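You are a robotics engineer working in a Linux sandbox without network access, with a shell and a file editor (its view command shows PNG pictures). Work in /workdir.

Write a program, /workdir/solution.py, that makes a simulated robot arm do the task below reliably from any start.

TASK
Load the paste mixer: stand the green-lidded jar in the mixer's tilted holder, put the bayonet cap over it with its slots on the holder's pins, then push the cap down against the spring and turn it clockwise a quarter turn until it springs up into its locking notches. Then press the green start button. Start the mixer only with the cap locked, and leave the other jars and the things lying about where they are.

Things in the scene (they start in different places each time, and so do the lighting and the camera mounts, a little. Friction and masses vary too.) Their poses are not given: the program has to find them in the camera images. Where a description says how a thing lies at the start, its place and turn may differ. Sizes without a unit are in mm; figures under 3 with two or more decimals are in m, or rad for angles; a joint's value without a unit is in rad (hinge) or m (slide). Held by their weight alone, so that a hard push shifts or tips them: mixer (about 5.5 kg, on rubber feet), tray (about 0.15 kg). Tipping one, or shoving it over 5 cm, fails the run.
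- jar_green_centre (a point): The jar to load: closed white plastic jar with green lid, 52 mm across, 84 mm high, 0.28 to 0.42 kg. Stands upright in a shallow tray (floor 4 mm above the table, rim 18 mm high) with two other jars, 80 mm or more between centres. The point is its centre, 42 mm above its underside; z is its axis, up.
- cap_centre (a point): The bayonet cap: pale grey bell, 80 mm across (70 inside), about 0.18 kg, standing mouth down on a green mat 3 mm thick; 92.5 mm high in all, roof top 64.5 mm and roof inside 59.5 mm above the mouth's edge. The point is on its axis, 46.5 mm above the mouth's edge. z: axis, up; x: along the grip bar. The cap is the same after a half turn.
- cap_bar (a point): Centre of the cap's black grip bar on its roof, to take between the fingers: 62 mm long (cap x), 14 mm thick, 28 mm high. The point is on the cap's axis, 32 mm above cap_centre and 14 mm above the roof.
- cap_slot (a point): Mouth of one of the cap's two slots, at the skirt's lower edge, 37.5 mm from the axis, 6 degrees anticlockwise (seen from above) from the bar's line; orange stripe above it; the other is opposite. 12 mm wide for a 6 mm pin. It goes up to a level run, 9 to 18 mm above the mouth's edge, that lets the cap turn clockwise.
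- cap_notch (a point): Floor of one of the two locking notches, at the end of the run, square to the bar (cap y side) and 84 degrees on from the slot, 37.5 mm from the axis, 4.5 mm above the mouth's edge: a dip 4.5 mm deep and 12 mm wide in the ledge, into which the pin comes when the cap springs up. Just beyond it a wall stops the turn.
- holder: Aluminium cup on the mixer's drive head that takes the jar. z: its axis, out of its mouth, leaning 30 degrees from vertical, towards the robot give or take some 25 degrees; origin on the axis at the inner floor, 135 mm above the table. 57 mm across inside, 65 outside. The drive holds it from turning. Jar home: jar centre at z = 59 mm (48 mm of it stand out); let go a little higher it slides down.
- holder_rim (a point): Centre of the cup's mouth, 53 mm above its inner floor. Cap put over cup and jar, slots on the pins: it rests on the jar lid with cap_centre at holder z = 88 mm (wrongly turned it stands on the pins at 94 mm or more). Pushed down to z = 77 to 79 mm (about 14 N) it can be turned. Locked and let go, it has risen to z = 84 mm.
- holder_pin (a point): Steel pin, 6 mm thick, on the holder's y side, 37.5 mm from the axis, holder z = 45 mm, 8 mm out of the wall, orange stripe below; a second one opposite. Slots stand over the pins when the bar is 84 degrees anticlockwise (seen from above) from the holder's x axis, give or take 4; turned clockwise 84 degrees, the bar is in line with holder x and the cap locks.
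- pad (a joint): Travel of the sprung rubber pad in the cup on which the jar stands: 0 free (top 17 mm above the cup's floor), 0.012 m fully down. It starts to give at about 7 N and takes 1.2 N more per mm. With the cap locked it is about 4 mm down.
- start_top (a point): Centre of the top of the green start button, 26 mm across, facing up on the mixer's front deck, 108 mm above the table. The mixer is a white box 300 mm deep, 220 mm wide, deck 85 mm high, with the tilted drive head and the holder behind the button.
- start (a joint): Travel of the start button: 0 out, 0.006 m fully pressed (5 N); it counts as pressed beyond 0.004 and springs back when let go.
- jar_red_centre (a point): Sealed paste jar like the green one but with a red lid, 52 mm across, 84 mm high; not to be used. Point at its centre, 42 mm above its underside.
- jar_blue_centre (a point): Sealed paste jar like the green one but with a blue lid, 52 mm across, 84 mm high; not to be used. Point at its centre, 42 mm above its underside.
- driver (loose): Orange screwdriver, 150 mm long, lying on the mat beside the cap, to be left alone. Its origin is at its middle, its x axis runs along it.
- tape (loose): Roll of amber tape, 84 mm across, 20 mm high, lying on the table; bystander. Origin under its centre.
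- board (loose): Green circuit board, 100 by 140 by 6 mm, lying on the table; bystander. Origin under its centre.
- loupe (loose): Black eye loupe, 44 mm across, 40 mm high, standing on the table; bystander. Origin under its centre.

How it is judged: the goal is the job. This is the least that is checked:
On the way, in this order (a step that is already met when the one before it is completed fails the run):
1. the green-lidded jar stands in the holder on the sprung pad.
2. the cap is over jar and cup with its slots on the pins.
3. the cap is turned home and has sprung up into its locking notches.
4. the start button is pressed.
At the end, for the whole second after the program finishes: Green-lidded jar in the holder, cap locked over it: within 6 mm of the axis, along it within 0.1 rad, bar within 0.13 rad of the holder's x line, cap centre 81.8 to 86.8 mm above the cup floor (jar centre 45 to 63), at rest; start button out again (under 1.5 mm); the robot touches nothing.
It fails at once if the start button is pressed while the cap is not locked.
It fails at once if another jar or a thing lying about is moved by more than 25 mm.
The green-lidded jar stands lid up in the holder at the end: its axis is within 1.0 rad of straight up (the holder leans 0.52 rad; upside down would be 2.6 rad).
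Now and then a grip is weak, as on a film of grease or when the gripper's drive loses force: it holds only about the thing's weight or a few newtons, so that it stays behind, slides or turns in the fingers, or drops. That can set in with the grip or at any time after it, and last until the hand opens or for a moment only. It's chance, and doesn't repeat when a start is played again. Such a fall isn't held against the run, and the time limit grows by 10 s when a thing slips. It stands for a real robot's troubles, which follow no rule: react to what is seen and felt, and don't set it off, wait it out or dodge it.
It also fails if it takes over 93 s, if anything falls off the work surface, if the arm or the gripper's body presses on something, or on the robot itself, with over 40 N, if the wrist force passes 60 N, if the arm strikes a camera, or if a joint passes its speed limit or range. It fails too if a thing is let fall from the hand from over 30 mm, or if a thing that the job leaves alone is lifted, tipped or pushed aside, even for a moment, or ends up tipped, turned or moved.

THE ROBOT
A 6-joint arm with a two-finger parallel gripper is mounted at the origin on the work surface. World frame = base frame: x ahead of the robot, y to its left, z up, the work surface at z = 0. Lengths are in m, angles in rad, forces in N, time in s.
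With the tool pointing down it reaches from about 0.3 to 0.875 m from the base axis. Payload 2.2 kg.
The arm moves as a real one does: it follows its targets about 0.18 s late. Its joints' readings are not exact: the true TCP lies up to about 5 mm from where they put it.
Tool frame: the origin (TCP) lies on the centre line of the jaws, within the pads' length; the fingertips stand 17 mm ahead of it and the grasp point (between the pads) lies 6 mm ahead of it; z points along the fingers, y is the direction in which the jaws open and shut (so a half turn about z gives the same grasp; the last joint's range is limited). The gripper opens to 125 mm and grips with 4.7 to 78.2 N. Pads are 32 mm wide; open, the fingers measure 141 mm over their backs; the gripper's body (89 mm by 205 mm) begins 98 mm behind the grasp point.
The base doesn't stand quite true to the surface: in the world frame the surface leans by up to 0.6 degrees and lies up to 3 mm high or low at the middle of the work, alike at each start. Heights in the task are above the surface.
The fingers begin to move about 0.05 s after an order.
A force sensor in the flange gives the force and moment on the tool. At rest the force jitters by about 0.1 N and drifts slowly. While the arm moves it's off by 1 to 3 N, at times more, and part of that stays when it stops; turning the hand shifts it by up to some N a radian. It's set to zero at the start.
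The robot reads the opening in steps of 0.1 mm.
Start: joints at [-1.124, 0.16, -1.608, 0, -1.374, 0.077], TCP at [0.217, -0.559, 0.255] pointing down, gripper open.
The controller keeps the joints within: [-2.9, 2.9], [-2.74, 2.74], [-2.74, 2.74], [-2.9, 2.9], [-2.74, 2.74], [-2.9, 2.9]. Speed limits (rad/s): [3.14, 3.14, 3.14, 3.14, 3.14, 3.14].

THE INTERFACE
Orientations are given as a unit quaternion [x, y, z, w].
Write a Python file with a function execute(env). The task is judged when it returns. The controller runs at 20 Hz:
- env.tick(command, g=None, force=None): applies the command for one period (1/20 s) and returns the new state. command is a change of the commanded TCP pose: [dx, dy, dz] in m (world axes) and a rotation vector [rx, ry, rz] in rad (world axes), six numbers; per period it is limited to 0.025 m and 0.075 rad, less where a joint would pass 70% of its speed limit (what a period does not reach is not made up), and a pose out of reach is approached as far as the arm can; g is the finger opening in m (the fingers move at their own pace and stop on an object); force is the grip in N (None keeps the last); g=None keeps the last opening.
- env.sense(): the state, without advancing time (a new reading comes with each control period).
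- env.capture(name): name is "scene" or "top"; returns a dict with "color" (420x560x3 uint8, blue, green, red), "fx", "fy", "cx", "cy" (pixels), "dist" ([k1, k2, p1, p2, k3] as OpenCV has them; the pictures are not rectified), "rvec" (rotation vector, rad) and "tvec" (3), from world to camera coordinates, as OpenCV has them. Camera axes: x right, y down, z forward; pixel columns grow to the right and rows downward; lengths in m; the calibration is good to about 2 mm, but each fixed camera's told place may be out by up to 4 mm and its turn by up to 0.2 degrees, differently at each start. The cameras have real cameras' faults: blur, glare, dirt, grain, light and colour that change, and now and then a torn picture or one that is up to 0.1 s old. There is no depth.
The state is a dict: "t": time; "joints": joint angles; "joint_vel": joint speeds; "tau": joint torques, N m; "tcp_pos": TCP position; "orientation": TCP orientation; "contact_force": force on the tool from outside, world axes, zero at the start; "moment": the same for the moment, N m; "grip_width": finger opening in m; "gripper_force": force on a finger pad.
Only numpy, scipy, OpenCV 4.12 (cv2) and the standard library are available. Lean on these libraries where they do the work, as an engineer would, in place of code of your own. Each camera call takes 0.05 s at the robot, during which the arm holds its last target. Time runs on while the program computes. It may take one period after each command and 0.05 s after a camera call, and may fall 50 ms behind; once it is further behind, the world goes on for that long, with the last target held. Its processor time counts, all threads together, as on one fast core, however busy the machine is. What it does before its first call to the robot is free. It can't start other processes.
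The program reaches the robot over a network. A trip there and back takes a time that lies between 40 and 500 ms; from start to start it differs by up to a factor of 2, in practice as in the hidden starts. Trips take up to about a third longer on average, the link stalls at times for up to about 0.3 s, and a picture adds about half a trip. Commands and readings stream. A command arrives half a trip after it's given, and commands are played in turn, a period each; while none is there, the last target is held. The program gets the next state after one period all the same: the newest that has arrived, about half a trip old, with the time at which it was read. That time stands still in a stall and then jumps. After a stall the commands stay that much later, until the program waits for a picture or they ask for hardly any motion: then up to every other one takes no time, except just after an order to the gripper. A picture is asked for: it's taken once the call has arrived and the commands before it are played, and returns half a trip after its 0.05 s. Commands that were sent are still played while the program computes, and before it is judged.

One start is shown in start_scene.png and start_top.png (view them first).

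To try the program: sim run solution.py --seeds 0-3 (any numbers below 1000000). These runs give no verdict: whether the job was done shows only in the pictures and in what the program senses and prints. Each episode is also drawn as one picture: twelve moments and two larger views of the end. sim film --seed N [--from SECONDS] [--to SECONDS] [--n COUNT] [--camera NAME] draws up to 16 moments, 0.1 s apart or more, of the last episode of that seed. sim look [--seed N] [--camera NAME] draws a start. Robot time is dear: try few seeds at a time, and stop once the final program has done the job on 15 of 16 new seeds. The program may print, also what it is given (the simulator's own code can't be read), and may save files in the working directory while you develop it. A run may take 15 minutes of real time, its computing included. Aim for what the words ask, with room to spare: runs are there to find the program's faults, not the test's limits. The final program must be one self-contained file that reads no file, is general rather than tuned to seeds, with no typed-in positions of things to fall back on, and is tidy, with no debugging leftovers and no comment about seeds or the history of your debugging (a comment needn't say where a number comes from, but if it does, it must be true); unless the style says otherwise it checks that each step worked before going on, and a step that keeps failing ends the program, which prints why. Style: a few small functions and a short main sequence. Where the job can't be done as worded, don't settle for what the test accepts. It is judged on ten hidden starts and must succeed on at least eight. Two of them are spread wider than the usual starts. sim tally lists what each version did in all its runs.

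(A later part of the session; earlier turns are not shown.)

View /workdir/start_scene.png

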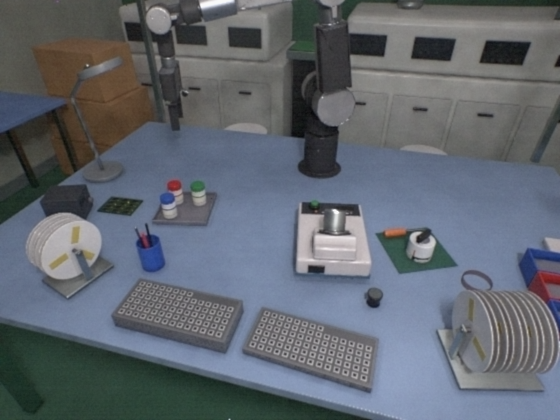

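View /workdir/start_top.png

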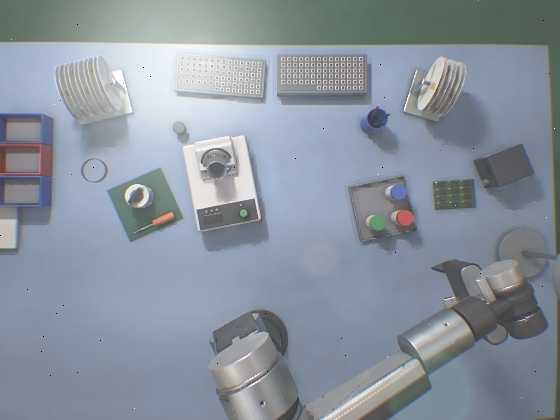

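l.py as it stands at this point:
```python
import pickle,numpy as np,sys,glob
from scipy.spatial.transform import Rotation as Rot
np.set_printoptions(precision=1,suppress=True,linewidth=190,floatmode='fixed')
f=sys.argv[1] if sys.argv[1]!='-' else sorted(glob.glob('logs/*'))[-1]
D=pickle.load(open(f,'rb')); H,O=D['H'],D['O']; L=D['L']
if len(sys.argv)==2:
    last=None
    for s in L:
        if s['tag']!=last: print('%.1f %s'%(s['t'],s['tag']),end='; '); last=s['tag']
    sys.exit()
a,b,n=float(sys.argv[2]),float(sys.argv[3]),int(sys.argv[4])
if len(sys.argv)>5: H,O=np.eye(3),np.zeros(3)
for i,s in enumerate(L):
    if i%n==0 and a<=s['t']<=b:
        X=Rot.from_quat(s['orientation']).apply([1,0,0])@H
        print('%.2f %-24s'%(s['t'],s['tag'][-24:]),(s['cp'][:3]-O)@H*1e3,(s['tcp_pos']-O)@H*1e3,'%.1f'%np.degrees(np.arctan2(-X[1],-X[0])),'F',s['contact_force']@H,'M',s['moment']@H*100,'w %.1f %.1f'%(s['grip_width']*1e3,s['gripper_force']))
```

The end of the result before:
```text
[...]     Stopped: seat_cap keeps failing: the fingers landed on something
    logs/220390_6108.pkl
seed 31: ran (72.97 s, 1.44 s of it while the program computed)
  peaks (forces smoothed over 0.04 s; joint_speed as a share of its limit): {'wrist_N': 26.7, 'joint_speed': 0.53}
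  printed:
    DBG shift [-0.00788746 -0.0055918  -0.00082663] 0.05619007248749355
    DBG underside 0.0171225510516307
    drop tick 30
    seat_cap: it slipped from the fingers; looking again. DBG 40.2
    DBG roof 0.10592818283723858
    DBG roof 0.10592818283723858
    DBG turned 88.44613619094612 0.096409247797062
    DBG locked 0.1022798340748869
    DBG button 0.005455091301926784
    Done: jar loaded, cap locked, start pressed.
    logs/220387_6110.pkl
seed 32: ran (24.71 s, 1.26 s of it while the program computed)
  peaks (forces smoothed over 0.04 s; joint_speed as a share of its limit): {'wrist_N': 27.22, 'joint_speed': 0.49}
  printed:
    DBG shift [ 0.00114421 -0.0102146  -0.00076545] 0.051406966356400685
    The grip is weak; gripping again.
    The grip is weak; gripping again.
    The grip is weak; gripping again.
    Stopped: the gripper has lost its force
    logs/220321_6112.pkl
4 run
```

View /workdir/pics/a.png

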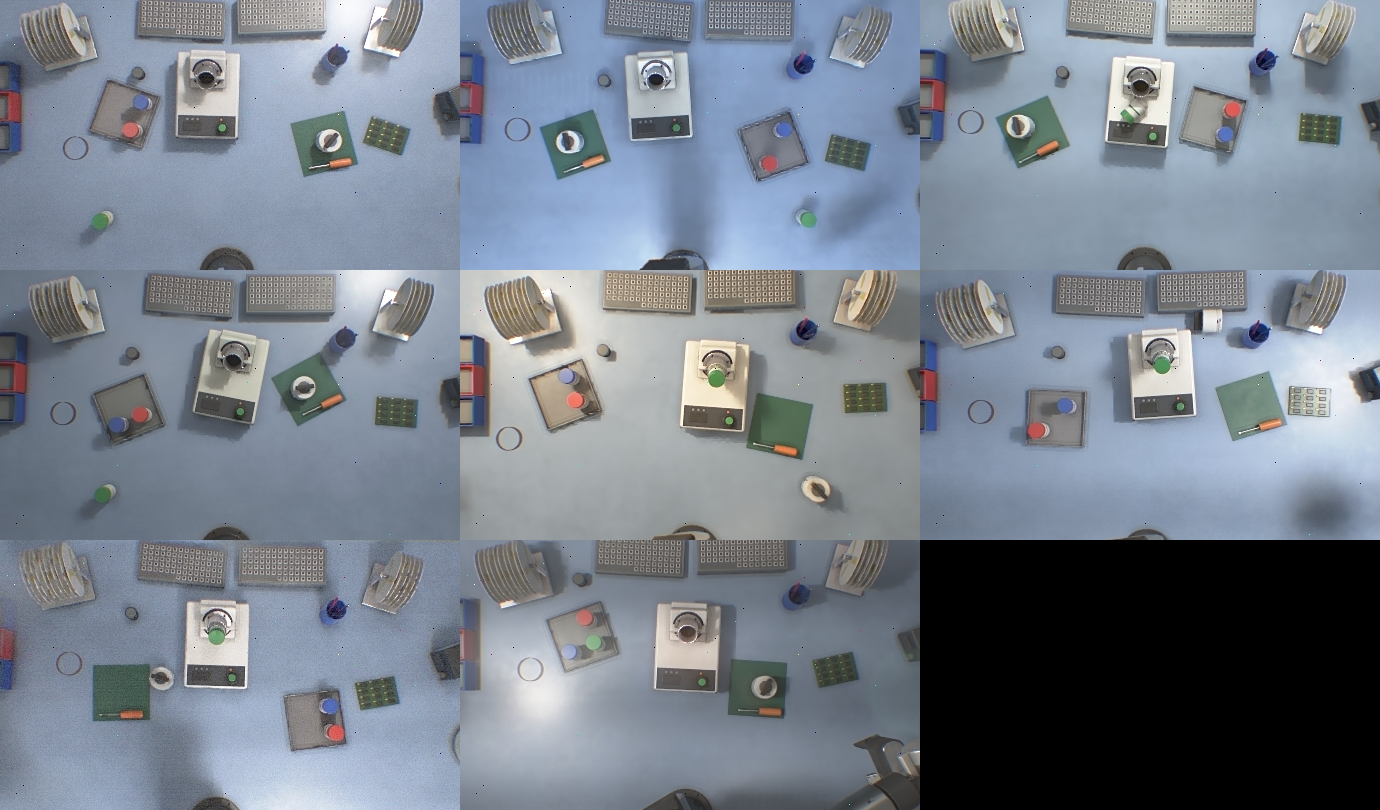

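```bash
cd /workdir; python3 l.py logs/220321_6112.pkl 18.5 24 1 w | cut -c1-30,55-200; python3 l.py logs/220281_1896.pkl 31 37 2 w| cut -c1-200; python3 l.py logs/220387_6110.pkl
```

```text
18.50 s/load_jar/pick_jar/move0.6 207.8 257.9] -175.4 F [ 0.8 -0.9 -0.5] M [ 6.3 23.0  0.9] w 72.0 0.0
18.54 s/load_jar/pick_jar/move1.2 216.4 258.7] -178.5 F [ 1.3 -0.4 -1.3] M [ 5.6 22.4  1.4] w 72.0 0.0
18.60 s/load_jar/pick_jar/move2.2 228.5 259.7] 177.3 F [ 1.9 -0.4 -1.3] M [ 5.5 18.0  2.4] w 72.0 0.0
18.65 s/load_jar/pick_jar/move3.0 238.9 260.6] 173.7 F [ 2.4  1.1 -1.8] M [ 8.5 16.7  2.8] w 72.0 0.0
18.70 s/load_jar/pick_jar/move4.0 249.2 261.3] 170.2 F [ 2.4 -0.0 -0.3] M [ 7.7 12.9  0.8] w 72.0 0.0
18.75 s/load_jar/pick_jar/move5.3 259.2 261.3] 166.9 F [ 1.6 -0.9  1.6] M [11.7  8.2  1.5] w 72.0 0.0
18.79 s/load_jar/pick_jar/move6.4 266.9 259.9] 164.4 F [1.8 0.7 2.8] M [14.0  4.6  0.0] w 72.0 0.0
18.85 s/load_jar/pick_jar/move7.5 276.1 254.7] 161.5 F [1.3 1.4 1.9] M [14.9  2.7  1.0] w 72.0 0.0
18.90 s/load_jar/pick_jar/move7.9 282.2 247.0] 159.4 F [3.9 1.7 0.7] M [19.3 -5.1  1.9] w 72.0 0.0
18.95 s/load_jar/pick_jar/move7.6 286.5 235.9] 157.9 F [ 0.9  0.2 -0.0] M [9.6 6.5 1.3] w 72.0 0.0
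19.00 s/load_jar/pick_jar/move8.4 289.9 222.3] 156.9 F [ 2.3  1.9 -1.3] M [15.8 -3.3  1.1] w 72.0 0.0
19.05 s/load_jar/pick_jar/move8.9 291.8 206.5] 156.2 F [ 0.8  1.4 -0.3] M [ 8.9 -2.6 -0.0] w 72.0 0.0
19.10 s/load_jar/pick_jar/move8.6 292.6 188.9] 155.8 F [ 2.6  0.7 -1.2] M [ 9.1 -2.3  3.1] w 72.0 0.0
19.15 s/load_jar/pick_jar/move7.4 292.6 171.0] 155.5 F [ 2.2 -0.0 -2.2] M [6.6 1.3 2.2] w 72.0 0.0
19.20 s/load_jar/pick_jar/move6.3 292.3 154.7] 155.3 F [ 1.6  0.8 -1.0] M [4.9 2.0 2.8] w 72.0 0.0
19.24 /pick_jar/descend/settle5.6 292.1 143.3] 155.2 F [ 1.4  1.1 -2.0] M [4.2 1.5 1.6] w 72.0 0.0
19.30 /pick_jar/descend/settle5.1 291.9 130.9] 155.1 F [ 0.3  0.4 -2.0] M [ 4.1 -1.0  2.4] w 72.0 0.0
19.35 /pick_jar/descend/settle4.7 291.8 123.7] 155.1 F [ 1.0  0.6 -2.0] M [4.1 0.4 2.1] w 72.0 0.0
19.39 /pick_jar/descend/settle4.7 291.7 120.3] 155.1 F [ 1.4  0.3 -1.8] M [1.9 4.0 2.7] w 72.0 0.0
19.44 /pick_jar/descend/settle5.6 292.2 119.1] 155.0 F [ 1.0  0.4 -0.8] M [3.4 2.8 2.0] w 72.0 0.0
19.50 _jar/descend/touch/creep7.0 293.0 119.5] 155.0 F [1.0 0.3 0.2] M [5.8 1.1 1.6] w 72.0 0.0
19.55 _jar/descend/touch/creep7.8 293.6 119.6] 155.0 F [1.4 0.4 0.2] M [ 9.0 -3.0  1.2] w 72.0 0.0
19.59 _jar/descend/touch/creep7.8 293.6 119.2] 155.0 F [0.7 0.2 0.0] M [4.8 1.1 1.4] w 72.0 0.0
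19.65 _jar/descend/touch/creep7.6 293.5 118.3] 155.0 F [ 0.5 -0.5  0.1] M [2.2 4.5 2.3] w 72.0 0.0
19.70 _jar/descend/touch/creep8.0 293.7 117.1] 155.0 F [ 0.7 -0.4  0.7] M [4.2 2.4 1.8] w 72.0 0.0
19.75 _jar/descend/touch/creep8.2 293.9 114.9] 155.0 F [ 0.8 -0.1  0.6] M [ 5.9 -0.7  1.4] w 72.0 0.0
19.78 _jar/descend/touch/creep8.0 293.8 112.7] 155.0 F [ 0.3 -0.0  1.0] M [ 5.1 -0.5  2.6] w 72.0 0.0
19.85 _jar/descend/touch/creep7.2 293.5 107.5] 155.0 F [-0.2 -0.0 -0.6] M [2.9 2.4 2.8] w 72.0 0.0
19.89 _jar/descend/touch/creep6.8 293.3 104.2] 155.0 F [ 0.6  0.0 -0.2] M [2.1 1.8 2.7] w 72.0 0.0
19.95 _jar/descend/touch/creep6.7 293.2  99.9] 155.0 F [0.9 0.5 0.5] M [2.7 1.8 2.5] w 72.0 0.0
20.00 _jar/descend/touch/creep6.7 293.2  96.3] 155.0 F [1.6 0.5 0.9] M [3.9 0.7 2.6] w 72.0 0.0
20.04 _jar/descend/touch/creep6.7 293.2  93.4] 155.0 F [ 0.4 -0.1 -0.1] M [2.7 2.3 2.2] w 72.0 0.0
20.10 _jar/descend/touch/creep6.8 293.2  89.4] 155.0 F [ 1.2 -0.3 -0.2] M [3.6 1.3 2.4] w 72.0 0.0
20.15 _jar/descend/touch/creep6.7 293.3  85.9] 155.0 F [0.8 0.3 0.7] M [1.9 1.6 2.8] w 72.0 0.0
20.19 _jar/descend/touch/creep6.8 293.2  83.0] 155.0 F [ 0.5 -0.2  0.4] M [2.7 0.7 2.8] w 72.0 0.0
20.24 _jar/descend/touch/creep6.7 293.2  79.5] 155.0 F [0.1 0.2 0.2] M [ 3.5 -0.1  1.8] w 72.0 0.0
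20.30 oad_jar/pick_jar/squeeze6.6 293.2  75.5] 155.0 F [1.5 0.0 0.0] M [ 5.9 -0.7  2.2] w 72.0 0.0
20.35 oad_jar/pick_jar/squeeze6.3 292.9  72.5] 155.0 F [ 0.5 -0.2 -0.3] M [ 2.2 -0.0  2.1] w 72.0 0.0
20.40 oad_jar/pick_jar/squeeze5.9 292.7  70.6] 155.0 F [ 1.2 -0.8 -0.6] M [0.6 3.4 2.2] w 72.0 0.0
20.45 oad_jar/pick_jar/squeeze6.1 292.9  70.0] 155.0 F [ 0.5 -0.1 -0.3] M [2.6 1.9 1.0] w 69.8 0.0
20.50 oad_jar/pick_jar/squeeze6.6 293.2  69.9] 155.0 F [ 0.9 -0.2 -0.0] M [4.7 1.2 0.4] w 65.8 0.0
20.52 ar/pick_jar/squeeze/wait6.7 293.2  70.0] 155.0 F [0.7 0.0 0.1] M [ 4.3 -0.5  1.2] w 64.6 0.0
20.52 ar/pick_jar/squeeze/wait6.7 293.2  70.0] 155.0 F [0.7 0.0 0.1] M [ 4.3 -0.5  1.2] w 64.6 0.0
20.52 ar/pick_jar/squeeze/wait6.7 293.2  70.0] 155.0 F [0.7 0.0 0.1] M [ 4.3 -0.5  1.2] w 64.6 0.0
20.52 ar/pick_jar/squeeze/wait6.7 293.2  70.0] 155.0 F [0.7 0.0 0.1] M [ 4.3 -0.5  1.2] w 64.6 0.0
20.74 ar/pick_jar/squeeze/wait7.2 293.7  69.8] 155.0 F [0.8 1.1 0.2] M [25.7 -5.3  2.3] w 52.2 0.5
20.80 ar/pick_jar/squeeze/wait7.3 293.7  69.8] 155.0 F [0.7 0.7 0.2] M [22.7 -4.4  1.0] w 52.1 0.4
20.85 pick_jar/squeeze/release7.3 293.6  69.8] 155.0 F [0.6 0.6 0.7] M [24.8 -3.3  2.3] w 50.8 60.0
20.89 pick_jar/squeeze/release7.2 293.7  69.8] 155.0 F [0.9 0.5 0.9] M [22.6 -3.0  0.9] w 50.8 60.0
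20.95 pick_jar/squeeze/release7.2 293.7  69.8] 155.0 F [0.8 0.4 1.4] M [27.2 -5.6  1.1] w 50.8 60.0
21.00 pick_jar/squeeze/release7.2 293.6  69.8] 155.0 F [0.8 0.6 2.0] M [28.0 -5.4 -0.1] w 50.8 60.0
21.05 pick_jar/squeeze/release7.3 293.7  69.8] 155.0 F [0.7 0.6 2.4] M [28.4 -6.2  1.0] w 50.8 60.0
21.10 pick_jar/squeeze/release7.2 293.7  69.8] 155.0 F [0.8 0.7 2.4] M [29.6 -5.1  1.8] w 50.8 60.0
21.15 pick_jar/squeeze/release7.0 293.4  69.6] 155.0 F [ 0.6 -0.1  0.7] M [ 0.2 -0.1  2.4] w 55.3 0.0
21.20 pick_jar/squeeze/release6.4 292.9  68.8] 155.0 F [ 0.9 -0.2 -0.4] M [-0.5  1.0  2.8] w 63.2 0.0
21.25 pick_jar/squeeze/release6.1 292.8  68.4] 155.0 F [ 0.6  0.2 -0.4] M [1.8 3.4 2.5] w 66.4 0.0
21.30 oad_jar/pick_jar/squeeze6.1 293.0  68.5] 155.0 F [ 1.0  0.4 -0.0] M [4.0 1.8 4.1] w 67.4 0.0
21.35 oad_jar/pick_jar/squeeze6.2 293.0  68.6] 155.0 F [ 1.1  0.5 -0.2] M [ 5.3 -0.3  2.5] w 67.9 0.0
21.40 oad_jar/pick_jar/squeeze6.2 292.9  68.5] 155.0 F [ 1.0  0.3 -0.2] M [4.1 2.0 3.1] w 68.0 0.0
21.45 oad_jar/pick_jar/squeeze6.1 292.9  68.4] 155.0 F [ 1.1  0.2 -0.3] M [4.3 2.5 3.3] w 68.0 0.0
21.50 ar/pick_jar/squeeze/wait6.1 292.9  68.4] 155.0 F [ 0.8  0.3 -0.3] M [5.0 1.9 2.6] w 68.0 0.0
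21.55 ar/pick_jar/squeeze/wait6.2 292.9  68.6] 155.0 F [ 1.5  0.4 -0.0] M [5.6 1.6 3.0] w 68.0 0.0
21.60 ar/pick_jar/squeeze/wait6.2 292.9  68.5] 155.0 F [ 1.2  0.4 -0.2] M [3.8 1.0 3.0] w 67.0 0.0
21.64 ar/pick_jar/squeeze/wait6.1 292.9  68.4] 155.0 F [ 1.2  0.3 -0.1] M [4.9 2.4 2.7] w 64.4 0.0
21.69 ar/pick_jar/squeeze/wait6.1 292.9  68.4] 155.0 F [ 1.1  0.2 -0.4] M [4.4 2.0 3.7] w 60.3 0.0
21.75 ar/pick_jar/squeeze/wait6.2 292.9  68.5] 155.0 F [ 1.1  0.1 -0.1] M [4.7 1.7 2.3] w 54.9 0.0
21.80 pick_jar/squeeze/release6.3 293.0  68.5] 155.0 F [ 0.6 -1.1  3.2] M [ 18.4 -17.6   4.0] w 50.8 60.0
21.85 pick_jar/squeeze/release6.3 293.0  68.5] 155.0 F [ 1.3  0.4 -0.2] M [21.1 -5.8  3.6] w 50.8 60.0
21.89 pick_jar/squeeze/release6.3 293.0  68.5] 155.0 F [1.1 0.4 0.1] M [16.2 -4.0  3.0] w 50.8 60.0
21.95 pick_jar/squeeze/release6.3 293.0  68.6] 155.0 F [1.4 0.3 0.1] M [ 9.5 -7.9  2.5] w 50.8 60.0
22.00 pick_jar/squeeze/release6.3 293.0  68.6] 155.0 F [ 1.1  0.3 -0.2] M [19.5 -5.6  2.6] w 50.8 60.0
22.05 pick_jar/squeeze/release6.3 293.0  68.5] 155.0 F [ 1.1  0.0 -0.1] M [10.2 -7.9  1.5] w 50.8 60.0
22.09 pick_jar/squeeze/release6.1 292.9  68.5] 155.0 F [ 0.8 -0.1 -0.2] M [2.4 3.7 3.6] w 53.9 0.0
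22.15 pick_jar/squeeze/release6.1 292.9  68.4] 155.0 F [ 1.2  0.0 -0.3] M [2.7 2.6 2.8] w 63.2 0.0
22.20 pick_jar/squeeze/release6.1 292.9  68.5] 155.0 F [ 1.2  0.0 -0.3] M [5.0 2.0 2.4] w 66.4 0.0
22.25 oad_jar/pick_jar/squeeze6.2 293.0  68.6] 155.0 F [ 1.2 -0.0 -0.3] M [ 5.5 -0.3  1.1] w 67.4 0.0
22.30 oad_jar/pick_jar/squeeze6.2 292.9  68.5] 155.0 F [ 1.1  0.3 -0.3] M [4.7 1.8 2.5] w 67.9 0.0
22.35 oad_jar/pick_jar/squeeze6.1 292.9  68.4] 155.0 F [ 1.0 -0.2 -0.4] M [3.6 1.4 2.3] w 68.0 0.0
22.40 oad_jar/pick_jar/squeeze6.2 292.9  68.5] 155.0 F [ 0.9 -0.1 -0.4] M [6.7 2.1 2.0] w 68.0 0.0
22.44 ar/pick_jar/squeeze/wait6.2 292.9  68.5] 155.0 F [ 0.9  0.3 -0.3] M [5.0 2.8 0.8] w 68.0 0.0
22.49 ar/pick_jar/squeeze/wait6.2 292.9  68.5] 155.0 F [ 1.1 -0.0 -0.3] M [4.9 0.7 1.8] w 68.0 0.0
22.55 ar/pick_jar/squeeze/wait6.1 292.9  68.5] 155.0 F [ 1.2  0.1 -0.7] M [4.7 1.9 3.3] w 67.0 0.0
22.58 ar/pick_jar/squeeze/wait6.1 292.9  68.5] 155.0 F [ 1.0  0.2 -0.4] M [4.2 1.0 1.7] w 65.0 0.0
22.65 ar/pick_jar/squeeze/wait6.2 292.9  68.5] 155.0 F [ 1.2  0.0 -0.2] M [4.4 2.0 1.3] w 59.6 0.0
22.70 ar/pick_jar/squeeze/wait6.2 292.9  68.5] 155.0 F [ 1.2 -0.1 -0.3] M [4.8 0.6 3.0] w 54.9 0.0
22.74 pick_jar/squeeze/release6.2 292.9  68.5] 155.0 F [ 1.2 -0.0  0.1] M [12.2 -0.7  2.7] w 50.9 60.3
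22.80 pick_jar/squeeze/release6.2 292.9  68.5] 155.0 F [ 1.2 -0.0 -0.5] M [10.9 -1.7  2.0] w 50.8 60.0
22.85 pick_jar/squeeze/release6.2 293.0  68.5] 155.0 F [ 1.2 -0.0 -0.3] M [11.8  0.3  2.2] w 50.8 60.0
22.90 pick_jar/squeeze/release6.2 293.0  68.5] 155.0 F [ 1.3  0.0 -0.5] M [10.7 -0.2  2.6] w 50.8 60.0
22.95 pick_jar/squeeze/release6.2 293.0  68.5] 155.0 F [ 1.2  0.0 -0.6] M [11.5 -0.5  1.6] w 50.8 60.0
23.00 pick_jar/squeeze/release6.2 293.0  68.5] 155.0 F [ 1.2 -0.1 -0.3] M [10.8 -1.4  1.5] w 50.8 60.0
23.05 pick_jar/squeeze/release6.1 292.9  68.5] 155.0 F [ 1.0 -0.1 -0.6] M [1.8 3.2 3.2] w 55.3 0.0
23.10 pick_jar/squeeze/release6.2 292.9  68.5] 155.0 F [ 1.4  0.1 -0.3] M [2.9 1.6 2.6] w 63.2 0.0
23.15 pick_jar/squeeze/release6.2 292.9  68.5] 155.0 F [ 1.1 -0.0 -0.2] M [4.2 1.1 2.4] w 66.4 0.0
31.06 r/pick_jar/stand_up/move [ 151.7 -335.6  270.0] [  79.3 -391.8  272.4] -167.0 F [-1.2  1.2  0.9] M [ 9.2 14.9 -1.7] w 78.0 0.0
31.16 r/pick_jar/stand_up/move [ 183.7 -311.5  270.0] [ 110.0 -369.2  272.8] -171.2 F [-0.6 -0.5  0.7] M [15.9 13.4 -0.5] w 78.0 0.0
31.27 r/pick_jar/stand_up/move [ 215.6 -287.5  270.0] [ 144.8 -343.6  272.9] -175.9 F [-1.0  2.5 -1.5] M [22.7 12.8 -0.8] w 78.0 0.0
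31.37 r/pick_jar/stand_up/move [ 247.5 -263.4  270.0] [ 176.7 -319.8  272.9] 179.8 F [-2.2  1.5 -1.3] M [24.1 20.0 -2.0] w 78.0 0.0
31.47 r/pick_jar/stand_up/move [ 279.5 -239.3  270.0] [ 208.4 -296.0  272.9] 175.5 F [-1.0  0.8  0.6] M [25.7 22.1  0.1] w 78.0 0.0
31.56 r/pick_jar/stand_up/move [ 311.4 -215.2  270.0] [ 237.1 -274.5  272.8] 171.6 F [-2.7 -1.2 -0.8] M [28.7 24.3  0.4] w 78.0 0.0
31.67 r/pick_jar/stand_up/move [ 343.4 -191.1  270.0] [ 270.3 -249.5  272.6] 167.0 F [-0.8 -0.3 -0.3] M [32.7 28.8  0.7] w 78.0 0.0
31.77 r/pick_jar/stand_up/move [ 375.3 -167.1  270.0] [ 300.9 -226.5  272.6] 162.7 F [-0.3  0.1 -0.7] M [34.0 32.4  1.1] w 78.0 0.0
31.87 r/pick_jar/stand_up/move [ 407.2 -143.0  270.0] [ 332.2 -203.3  273.0] 158.4 F [1.8 2.4 0.5] M [34.5 32.0 -0.5] w 78.0 0.0
31.96 r/pick_jar/stand_up/move [ 439.2 -118.9  270.0] [ 359.9 -181.1  271.0] 154.3 F [ 1.1  2.4 -1.5] M [41.7 42.4 -0.3] w 78.0 0.0
32.06 r/pick_jar/stand_up/move [465.9 -98.8 263.4] [ 391.6 -157.2  271.0] 149.7 F [-0.4  0.9 -2.3] M [41.8 40.1  0.3] w 78.0 0.0
32.17 r/pick_jar/stand_up/move [481.9 -86.7 243.5] [ 425.9 -131.6  270.4] 144.9 F [-0.9  0.8 -0.2] M [47.2 34.6  3.4] w 78.0 0.0
32.27 r/pick_jar/stand_up/move [487.3 -82.6 210.3] [ 453.1 -111.0  263.7] 141.1 F [-0.0  1.7  0.4] M [52.8 29.8  7.3] w 78.0 0.0
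32.36 r/pick_jar/stand_up/move [487.3 -82.6 170.3] [470.9 -97.4 248.5] 138.6 F [1.4 1.0 0.4] M [56.6 35.2  8.3] w 78.0 0.0
32.47 r/pick_jar/stand_up/move [487.3 -82.6 130.4] [482.5 -89.5 218.5] 137.0 F [ 1.7 -1.1 -0.7] M [54.3 37.2  7.1] w 78.0 0.0
32.57 r/pick_jar/stand_up/move [487.3 -82.6 100.5] [485.1 -87.4 181.3] 136.3 F [-0.2 -0.6  1.4] M [53.8 48.8  1.3] w 78.0 0.0
32.66 r/pick_jar/stand_up/move [487.3 -82.6  83.9] [485.6 -87.1 146.8] 136.1 F [-0.0  0.2  0.6] M [50.9 52.4  1.0] w 78.0 0.0
32.77 /stand_up/descend/settle [487.3 -82.6  80.6] [484.4 -86.4 112.9] 136.2 F [-0.4  0.0 -2.6] M [56.5 57.2  1.6] w 78.0 0.0
32.86 /stand_up/descend/settle [487.3 -82.6  80.6] [483.4 -86.1  94.6] 136.3 F [-0.1 -0.3 -2.2] M [55.8 56.8  0.3] w 78.0 0.0
32.97 /stand_up/descend/settle [487.3 -82.6  80.6] [483.7 -85.7  86.0] 136.3 F [ 0.2 -0.8 -0.7] M [52.8 55.8  0.5] w 78.0 0.0
33.06 /stand_up/descend/settle [487.3 -82.6  80.6] [485.0 -85.3  84.4] 136.2 F [ 1.0 -0.6  0.8] M [50.7 51.0  2.4] w 78.0 0.0
33.17 /stand_up/descend/settle [487.3 -82.6  80.6] [484.9 -85.4  83.2] 136.2 F [ 0.6  0.1 -0.0] M [50.4 51.4  0.7] w 78.0 0.0
33.26 /stand_up/descend/settle [487.3 -82.6  80.6] [484.4 -85.5  82.4] 136.2 F [ 0.6 -0.6  0.1] M [49.7 51.3  0.5] w 78.0 0.0
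33.36 /stand_up/descend/settle [487.3 -82.6  80.6] [483.9 -85.6  81.6] 136.3 F [ 0.8 -0.2 -0.1] M [49.0 49.8  1.1] w 78.0 0.0
33.46 /stand_up/descend/settle [487.3 -82.6  80.6] [483.6 -85.7  81.2] 136.3 F [ 0.7 -0.3 -0.3] M [50.4 50.2 -0.6] w 78.0 0.0
33.56 /stand_up/descend/settle [487.3 -82.6  80.6] [483.4 -85.8  80.9] 136.3 F [ 0.6 -0.1 -0.2] M [49.6 49.6  0.2] w 78.0 0.0
33.66 d_up/descend/settle/move [484.7 -84.7  80.8] [483.3 -85.8  80.8] 136.3 F [ 0.8 -0.2 -0.1] M [50.3 50.3  0.2] w 78.0 0.0
33.77 d_up/descend/settle/move [487.3 -82.6  80.6] [483.3 -85.9  80.7] 136.2 F [ 0.5 -0.4  0.1] M [50.1 50.0  0.4] w 78.0 0.0
33.87 /stand_up/descend/settle [487.3 -82.6  80.6] [483.0 -85.9  79.3] 135.9 F [-0.5 -1.0  0.0] M [48.4 56.0 -2.0] w 78.0 0.0
33.97 /stand_up/descend/settle [487.3 -82.6  80.6] [484.7 -84.5  79.1] 135.8 F [ 0.4 -0.1 -0.9] M [50.4 48.9  1.9] w 78.0 0.0
34.07 /stand_up/descend/settle [487.3 -82.6  80.6] [486.2 -83.5  79.7] 135.7 F [ 0.4 -0.4 -0.6] M [49.1 47.2  2.0] w 78.0 0.0
34.16 d_up/descend/touch/creep [487.3 -82.6  73.6] [486.7 -83.0  80.0] 135.6 F [-0.0 -0.5 -0.2] M [49.8 49.3  2.4] w 78.0 0.0
34.25 d_up/descend/touch/creep [487.3 -82.6  66.6] [487.3 -83.0  79.6] 135.6 F [-0.3 -0.8  0.5] M [46.7 50.1 -0.3] w 78.0 0.0
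34.36 d_up/descend/touch/creep [487.3 -82.6  59.6] [489.3 -82.2  76.1] 135.6 F [ 0.5 -0.3  0.6] M [49.1 45.0  2.6] w 78.0 0.0
34.47 d_up/descend/touch/creep [487.3 -82.6  52.6] [488.4 -81.8  68.5] 135.7 F [0.3 0.0 0.7] M [47.8 51.3 -1.0] w 78.0 0.1
34.56 d_up/descend/touch/creep [487.3 -82.6  45.6] [487.8 -82.3  62.0] 135.7 F [-0.5 -1.2  2.2] M [ 15.5  55.0 -14.1] w 78.0 1.0
34.67 d_up/descend/touch/creep [487.3 -82.6  38.6] [487.1 -82.5  53.9] 135.7 F [-1.9 -1.7  1.5] M [ 22.1  60.1 -15.1] w 78.0 1.0
34.76 d_up/descend/touch/creep [487.3 -82.6  31.6] [487.1 -82.8  47.6] 135.7 F [-1.3 -2.0  3.9] M [  7.5  59.9 -22.9] w 78.0 1.6
34.87 d_up/descend/touch/creep [487.3 -82.6  28.6] [487.0 -83.1  40.1] 135.6 F [-2.7 -2.8  4.2] M [ -3.7  64.1 -30.1] w 78.0 2.0
34.97 ick_jar/stand_up/squeeze [487.3 -82.6  28.6] [486.7 -83.3  33.4] 135.6 F [-2.3 -3.0  3.5] M [ -9.8  55.7 -31.1] w 78.0 2.0
35.06 ick_jar/stand_up/squeeze [487.3 -82.6  28.6] [486.3 -83.2  29.9] 135.6 F [-2.6 -3.2  3.9] M [ -5.1  61.4 -31.0] w 78.0 2.1
35.16 ick_jar/stand_up/squeeze [487.3 -82.6  28.6] [487.8 -81.7  28.8] 135.7 F [ 0.5  0.1 -0.3] M [54.5 48.2  4.5] w 71.1 0.0
35.26 ar/stand_up/squeeze/wait [487.3 -82.6  28.6] [487.9 -81.9  28.8] 135.7 F [-0.2 -0.3 -0.4] M [50.5 51.6  1.7] w 61.5 0.0
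35.37 ar/stand_up/squeeze/wait [487.3 -82.6  28.6] [488.4 -81.8  29.1] 135.6 F [-0.1 -0.3 -1.4] M [60.5 64.0  6.1] w 50.5 59.9
35.46 ar/stand_up/squeeze/wait [487.3 -82.6  28.6] [488.4 -81.9  29.1] 135.6 F [-0.3  0.3  1.7] M [52.5 43.9  4.9] w 50.5 59.9
35.56 nd_up/lift_and_move/move [487.3 -82.6  30.7] [488.3 -81.9  29.0] 135.7 F [ 0.5 -0.3  1.8] M [37.8 21.5  7.2] w 50.6 27.4
35.66 nd_up/lift_and_move/wait [487.3 -82.6  28.6] [488.1 -82.0  28.8] 135.6 F [ 1.2 -0.2  0.8] M [48.5 21.0  8.0] w 50.7 17.0
35.77 nd_up/lift_and_move/wait [487.3 -82.6  28.6] [487.7 -82.3  28.7] 135.7 F [1.0 0.0 0.4] M [53.6 27.6  7.9] w 50.7 16.9
35.86 up/lift_and_move/release [487.3 -82.6  28.6] [487.7 -82.3  28.7] 135.7 F [1.4 0.1 0.4] M [53.4 22.2  9.2] w 50.7 16.9
35.96 up/lift_and_move/release [487.3 -82.6  28.6] [487.1 -82.7  28.4] 135.7 F [ 0.7 -0.1  0.4] M [50.7 49.6  1.2] w 55.2 0.0
36.01 up/lift_and_move/release [487.3 -82.6  28.6] [486.3 -83.0  28.0] 135.7 F [ 0.2 -0.2 -0.3] M [50.2 55.5 -1.1] w 63.2 0.0
36.15 up/lift_and_move/release [487.3 -82.6  28.6] [486.5 -83.0  28.2] 135.6 F [ 0.7 -0.1  0.2] M [51.2 48.1  1.6] w 67.7 0.0
36.27 nd_up/lift_and_move/move [487.3 -82.6  28.6] [486.4 -83.0  28.1] 135.6 F [ 0.8 -0.4  0.0] M [50.6 49.2  0.9] w 68.0 0.0
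36.36 up/lift_and_move/squeeze [487.3 -82.6  28.6] [486.4 -83.1  28.1] 135.6 F [ 0.5 -0.5 -0.3] M [50.1 49.1  0.0] w 68.0 0.0
36.47 up/lift_and_move/squeeze [487.3 -82.6  28.6] [486.3 -83.1  28.0] 135.6 F [ 0.6 -0.1 -0.3] M [50.7 47.0  0.7] w 68.0 0.0
36.56 ft_and_move/squeeze/wait [487.3 -82.6  28.6] [486.3 -83.1  27.9] 135.6 F [ 0.5 -0.2 -0.4] M [49.5 49.8  0.4] w 67.6 0.0
36.66 ft_and_move/squeeze/wait [487.3 -82.6  28.6] [486.3 -83.1  28.0] 135.6 F [ 0.5 -0.2 -0.1] M [50.4 49.1  0.4] w 59.8 0.0
36.77 ft_and_move/squeeze/wait [487.3 -82.6  28.6] [486.3 -83.0  27.9] 135.6 F [0.4 0.1 0.5] M [55.8 52.4  0.0] w 50.4 60.0
36.86 nd_up/lift_and_move/move [487.3 -82.6  30.7] [486.4 -82.9  27.9] 135.6 F [0.5 0.1 0.2] M [59.8 51.3  1.9] w 50.4 60.0
36.96 nd_up/lift_and_move/move [487.3 -82.6  41.1] [486.3 -83.0  27.9] 135.6 F [ 0.4 -0.1  0.3] M [57.4 49.2  2.5] w 50.4 60.0
1.5 feel_cup/enter_cup/move; 4.1 feel_cup/enter_cup/settle; 5.0 feel_cup/enter_cup/settle/move; 5.1 feel_cup/enter_cup/settle; 5.4 feel_cup/enter_cup/move; 5.8 feel_cup/enter_cup/settle; 6.1 feel_cup/enter_cup/feel_down/measure/touch/creep; 7.3 feel_cup/move; 7.4 feel_cup/touch/creep; 8.5 feel_cup/move; 8.8 feel_cup/touch/creep; 9.8 feel_cup/move; 10.1 feel_cup/settle; 10.4 feel_cup/touch/creep; 12.0 feel_cup/move; 12.3 feel_cup/touch/creep; 13.5 feel_cup/move; 14.3 feel_cup/settle; 14.6 feel_cup/release; 15.0 feel_cup/feel_down/measure/touch/creep; 15.8 feel_cup/along_axis/move; 16.3 with_retries/load_jar/pick_jar/move; 19.0 with_retries/load_jar/pick_jar/descend/settle; 19.5 with_retries/load_jar/pick_jar/descend/touch/creep; 20.3 with_retries/load_jar/pick_jar/squeeze; 20.6 with_retries/load_jar/pick_jar/squeeze/wait; 20.9 with_retries/load_jar/pick_jar/release; 21.1 with_retries/load_jar/pick_jar/move; 22.9 with_retries/load_jar/pick_jar/descend/settle; 23.2 with_retries/load_jar/pick_jar/descend/touch/creep; 24.0 with_retries/load_jar/pick_jar/squeeze; 24.3 with_retries/load_jar/pick_jar/squeeze/wait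; 24.6 with_retries/load_jar/carry/lift_and_move/move; 27.1 with_retries/load_jar/carry/lift_and_move/settle; 27.5 with_retries/load_jar/feel_down/measure/touch/creep; 29.9 with_retries/load_jar/release; 30.2 with_retries/load_jar/along_axis/move; 30.9 with_retries/seat_cap/pick_cap/move; 33.0 with_retries/seat_cap/pick_cap/descend/settle; 33.6 with_retries/seat_cap/pick_cap/descend/touch/creep; 34.2 with_retries/seat_cap/pick_cap/squeeze; 34.5 with_retries/seat_cap/pick_cap/squeeze/wait; 34.8 with_retries/seat_cap/pick_cap/release; 35.1 with_retries/seat_cap/pick_cap/move; 36.6 with_retries/seat_cap/pick_cap/wait; 36.8 with_retries/seat_cap/pick_cap/touch/creep; 37.8 with_retries/seat_cap/pick_cap/move; 38.0 with_retries/seat_cap/pick_cap/squeeze; 38.2 with_retries/seat_cap/pick_cap/squeeze/wait; 38.5 with_retries/seat_cap/carry/lift_and_move/move; 40.2 with_retries/look_again/release; 40.6 with_retries/look_again/move; 42.9 with_retries/look_again/settle; 43.9 with_retries/seat_cap/pick_cap/move; 46.0 with_retries/seat_cap/pick_cap/descend/settle; 46.5 with_retries/seat_cap/pick_cap/descend/touch/creep; 47.1 with_retries/seat_cap/pick_cap/squeeze; 47.4 with_retries/seat_cap/pick_cap/squeeze/wait; 47.7 with_retries/seat_cap/pick_cap/release; 48.0 with_retries/seat_cap/pick_cap/move; 49.5 with_retries/seat_cap/pick_cap/wait; 49.7 with_retries/seat_cap/pick_cap/touch/creep; 50.9 with_retries/seat_cap/pick_cap/move; 51.1 with_retries/seat_cap/pick_cap/squeeze; 51.3 with_retries/seat_cap/pick_cap/squeeze/wait; 51.6 with_retries/seat_cap/carry/lift_and_move/move; 53.4 with_retries/seat_cap/carry/lift_and_move/settle; 54.1 with_retries/seat_cap/feel_down/measure/touch/creep; 57.2 lock_cap/push_and_turn/touch/creep; 57.9 lock_cap/push_and_turn/wait; 58.4 lock_cap/push_and_turn/move; 58.6 lock_cap/push_and_turn/twist/creep; 62.9 lock_cap/push_and_turn/move; 63.2 lock_cap/along_axis/move; 63.8 lock_cap/wait; 64.1 lock_cap/release; 64.3 lock_cap/along_axis/move; 64.6 lock_cap/settle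; 65.0 lock_cap/feel_down/measure/touch/creep; 65.7 lock_cap/along_axis/move; 66.1 press_start/move; 67.4 press_start/settle; 67.9 press_start/touch/creep; 70.4 press_start/move; 70.9 press_start/settle;
```

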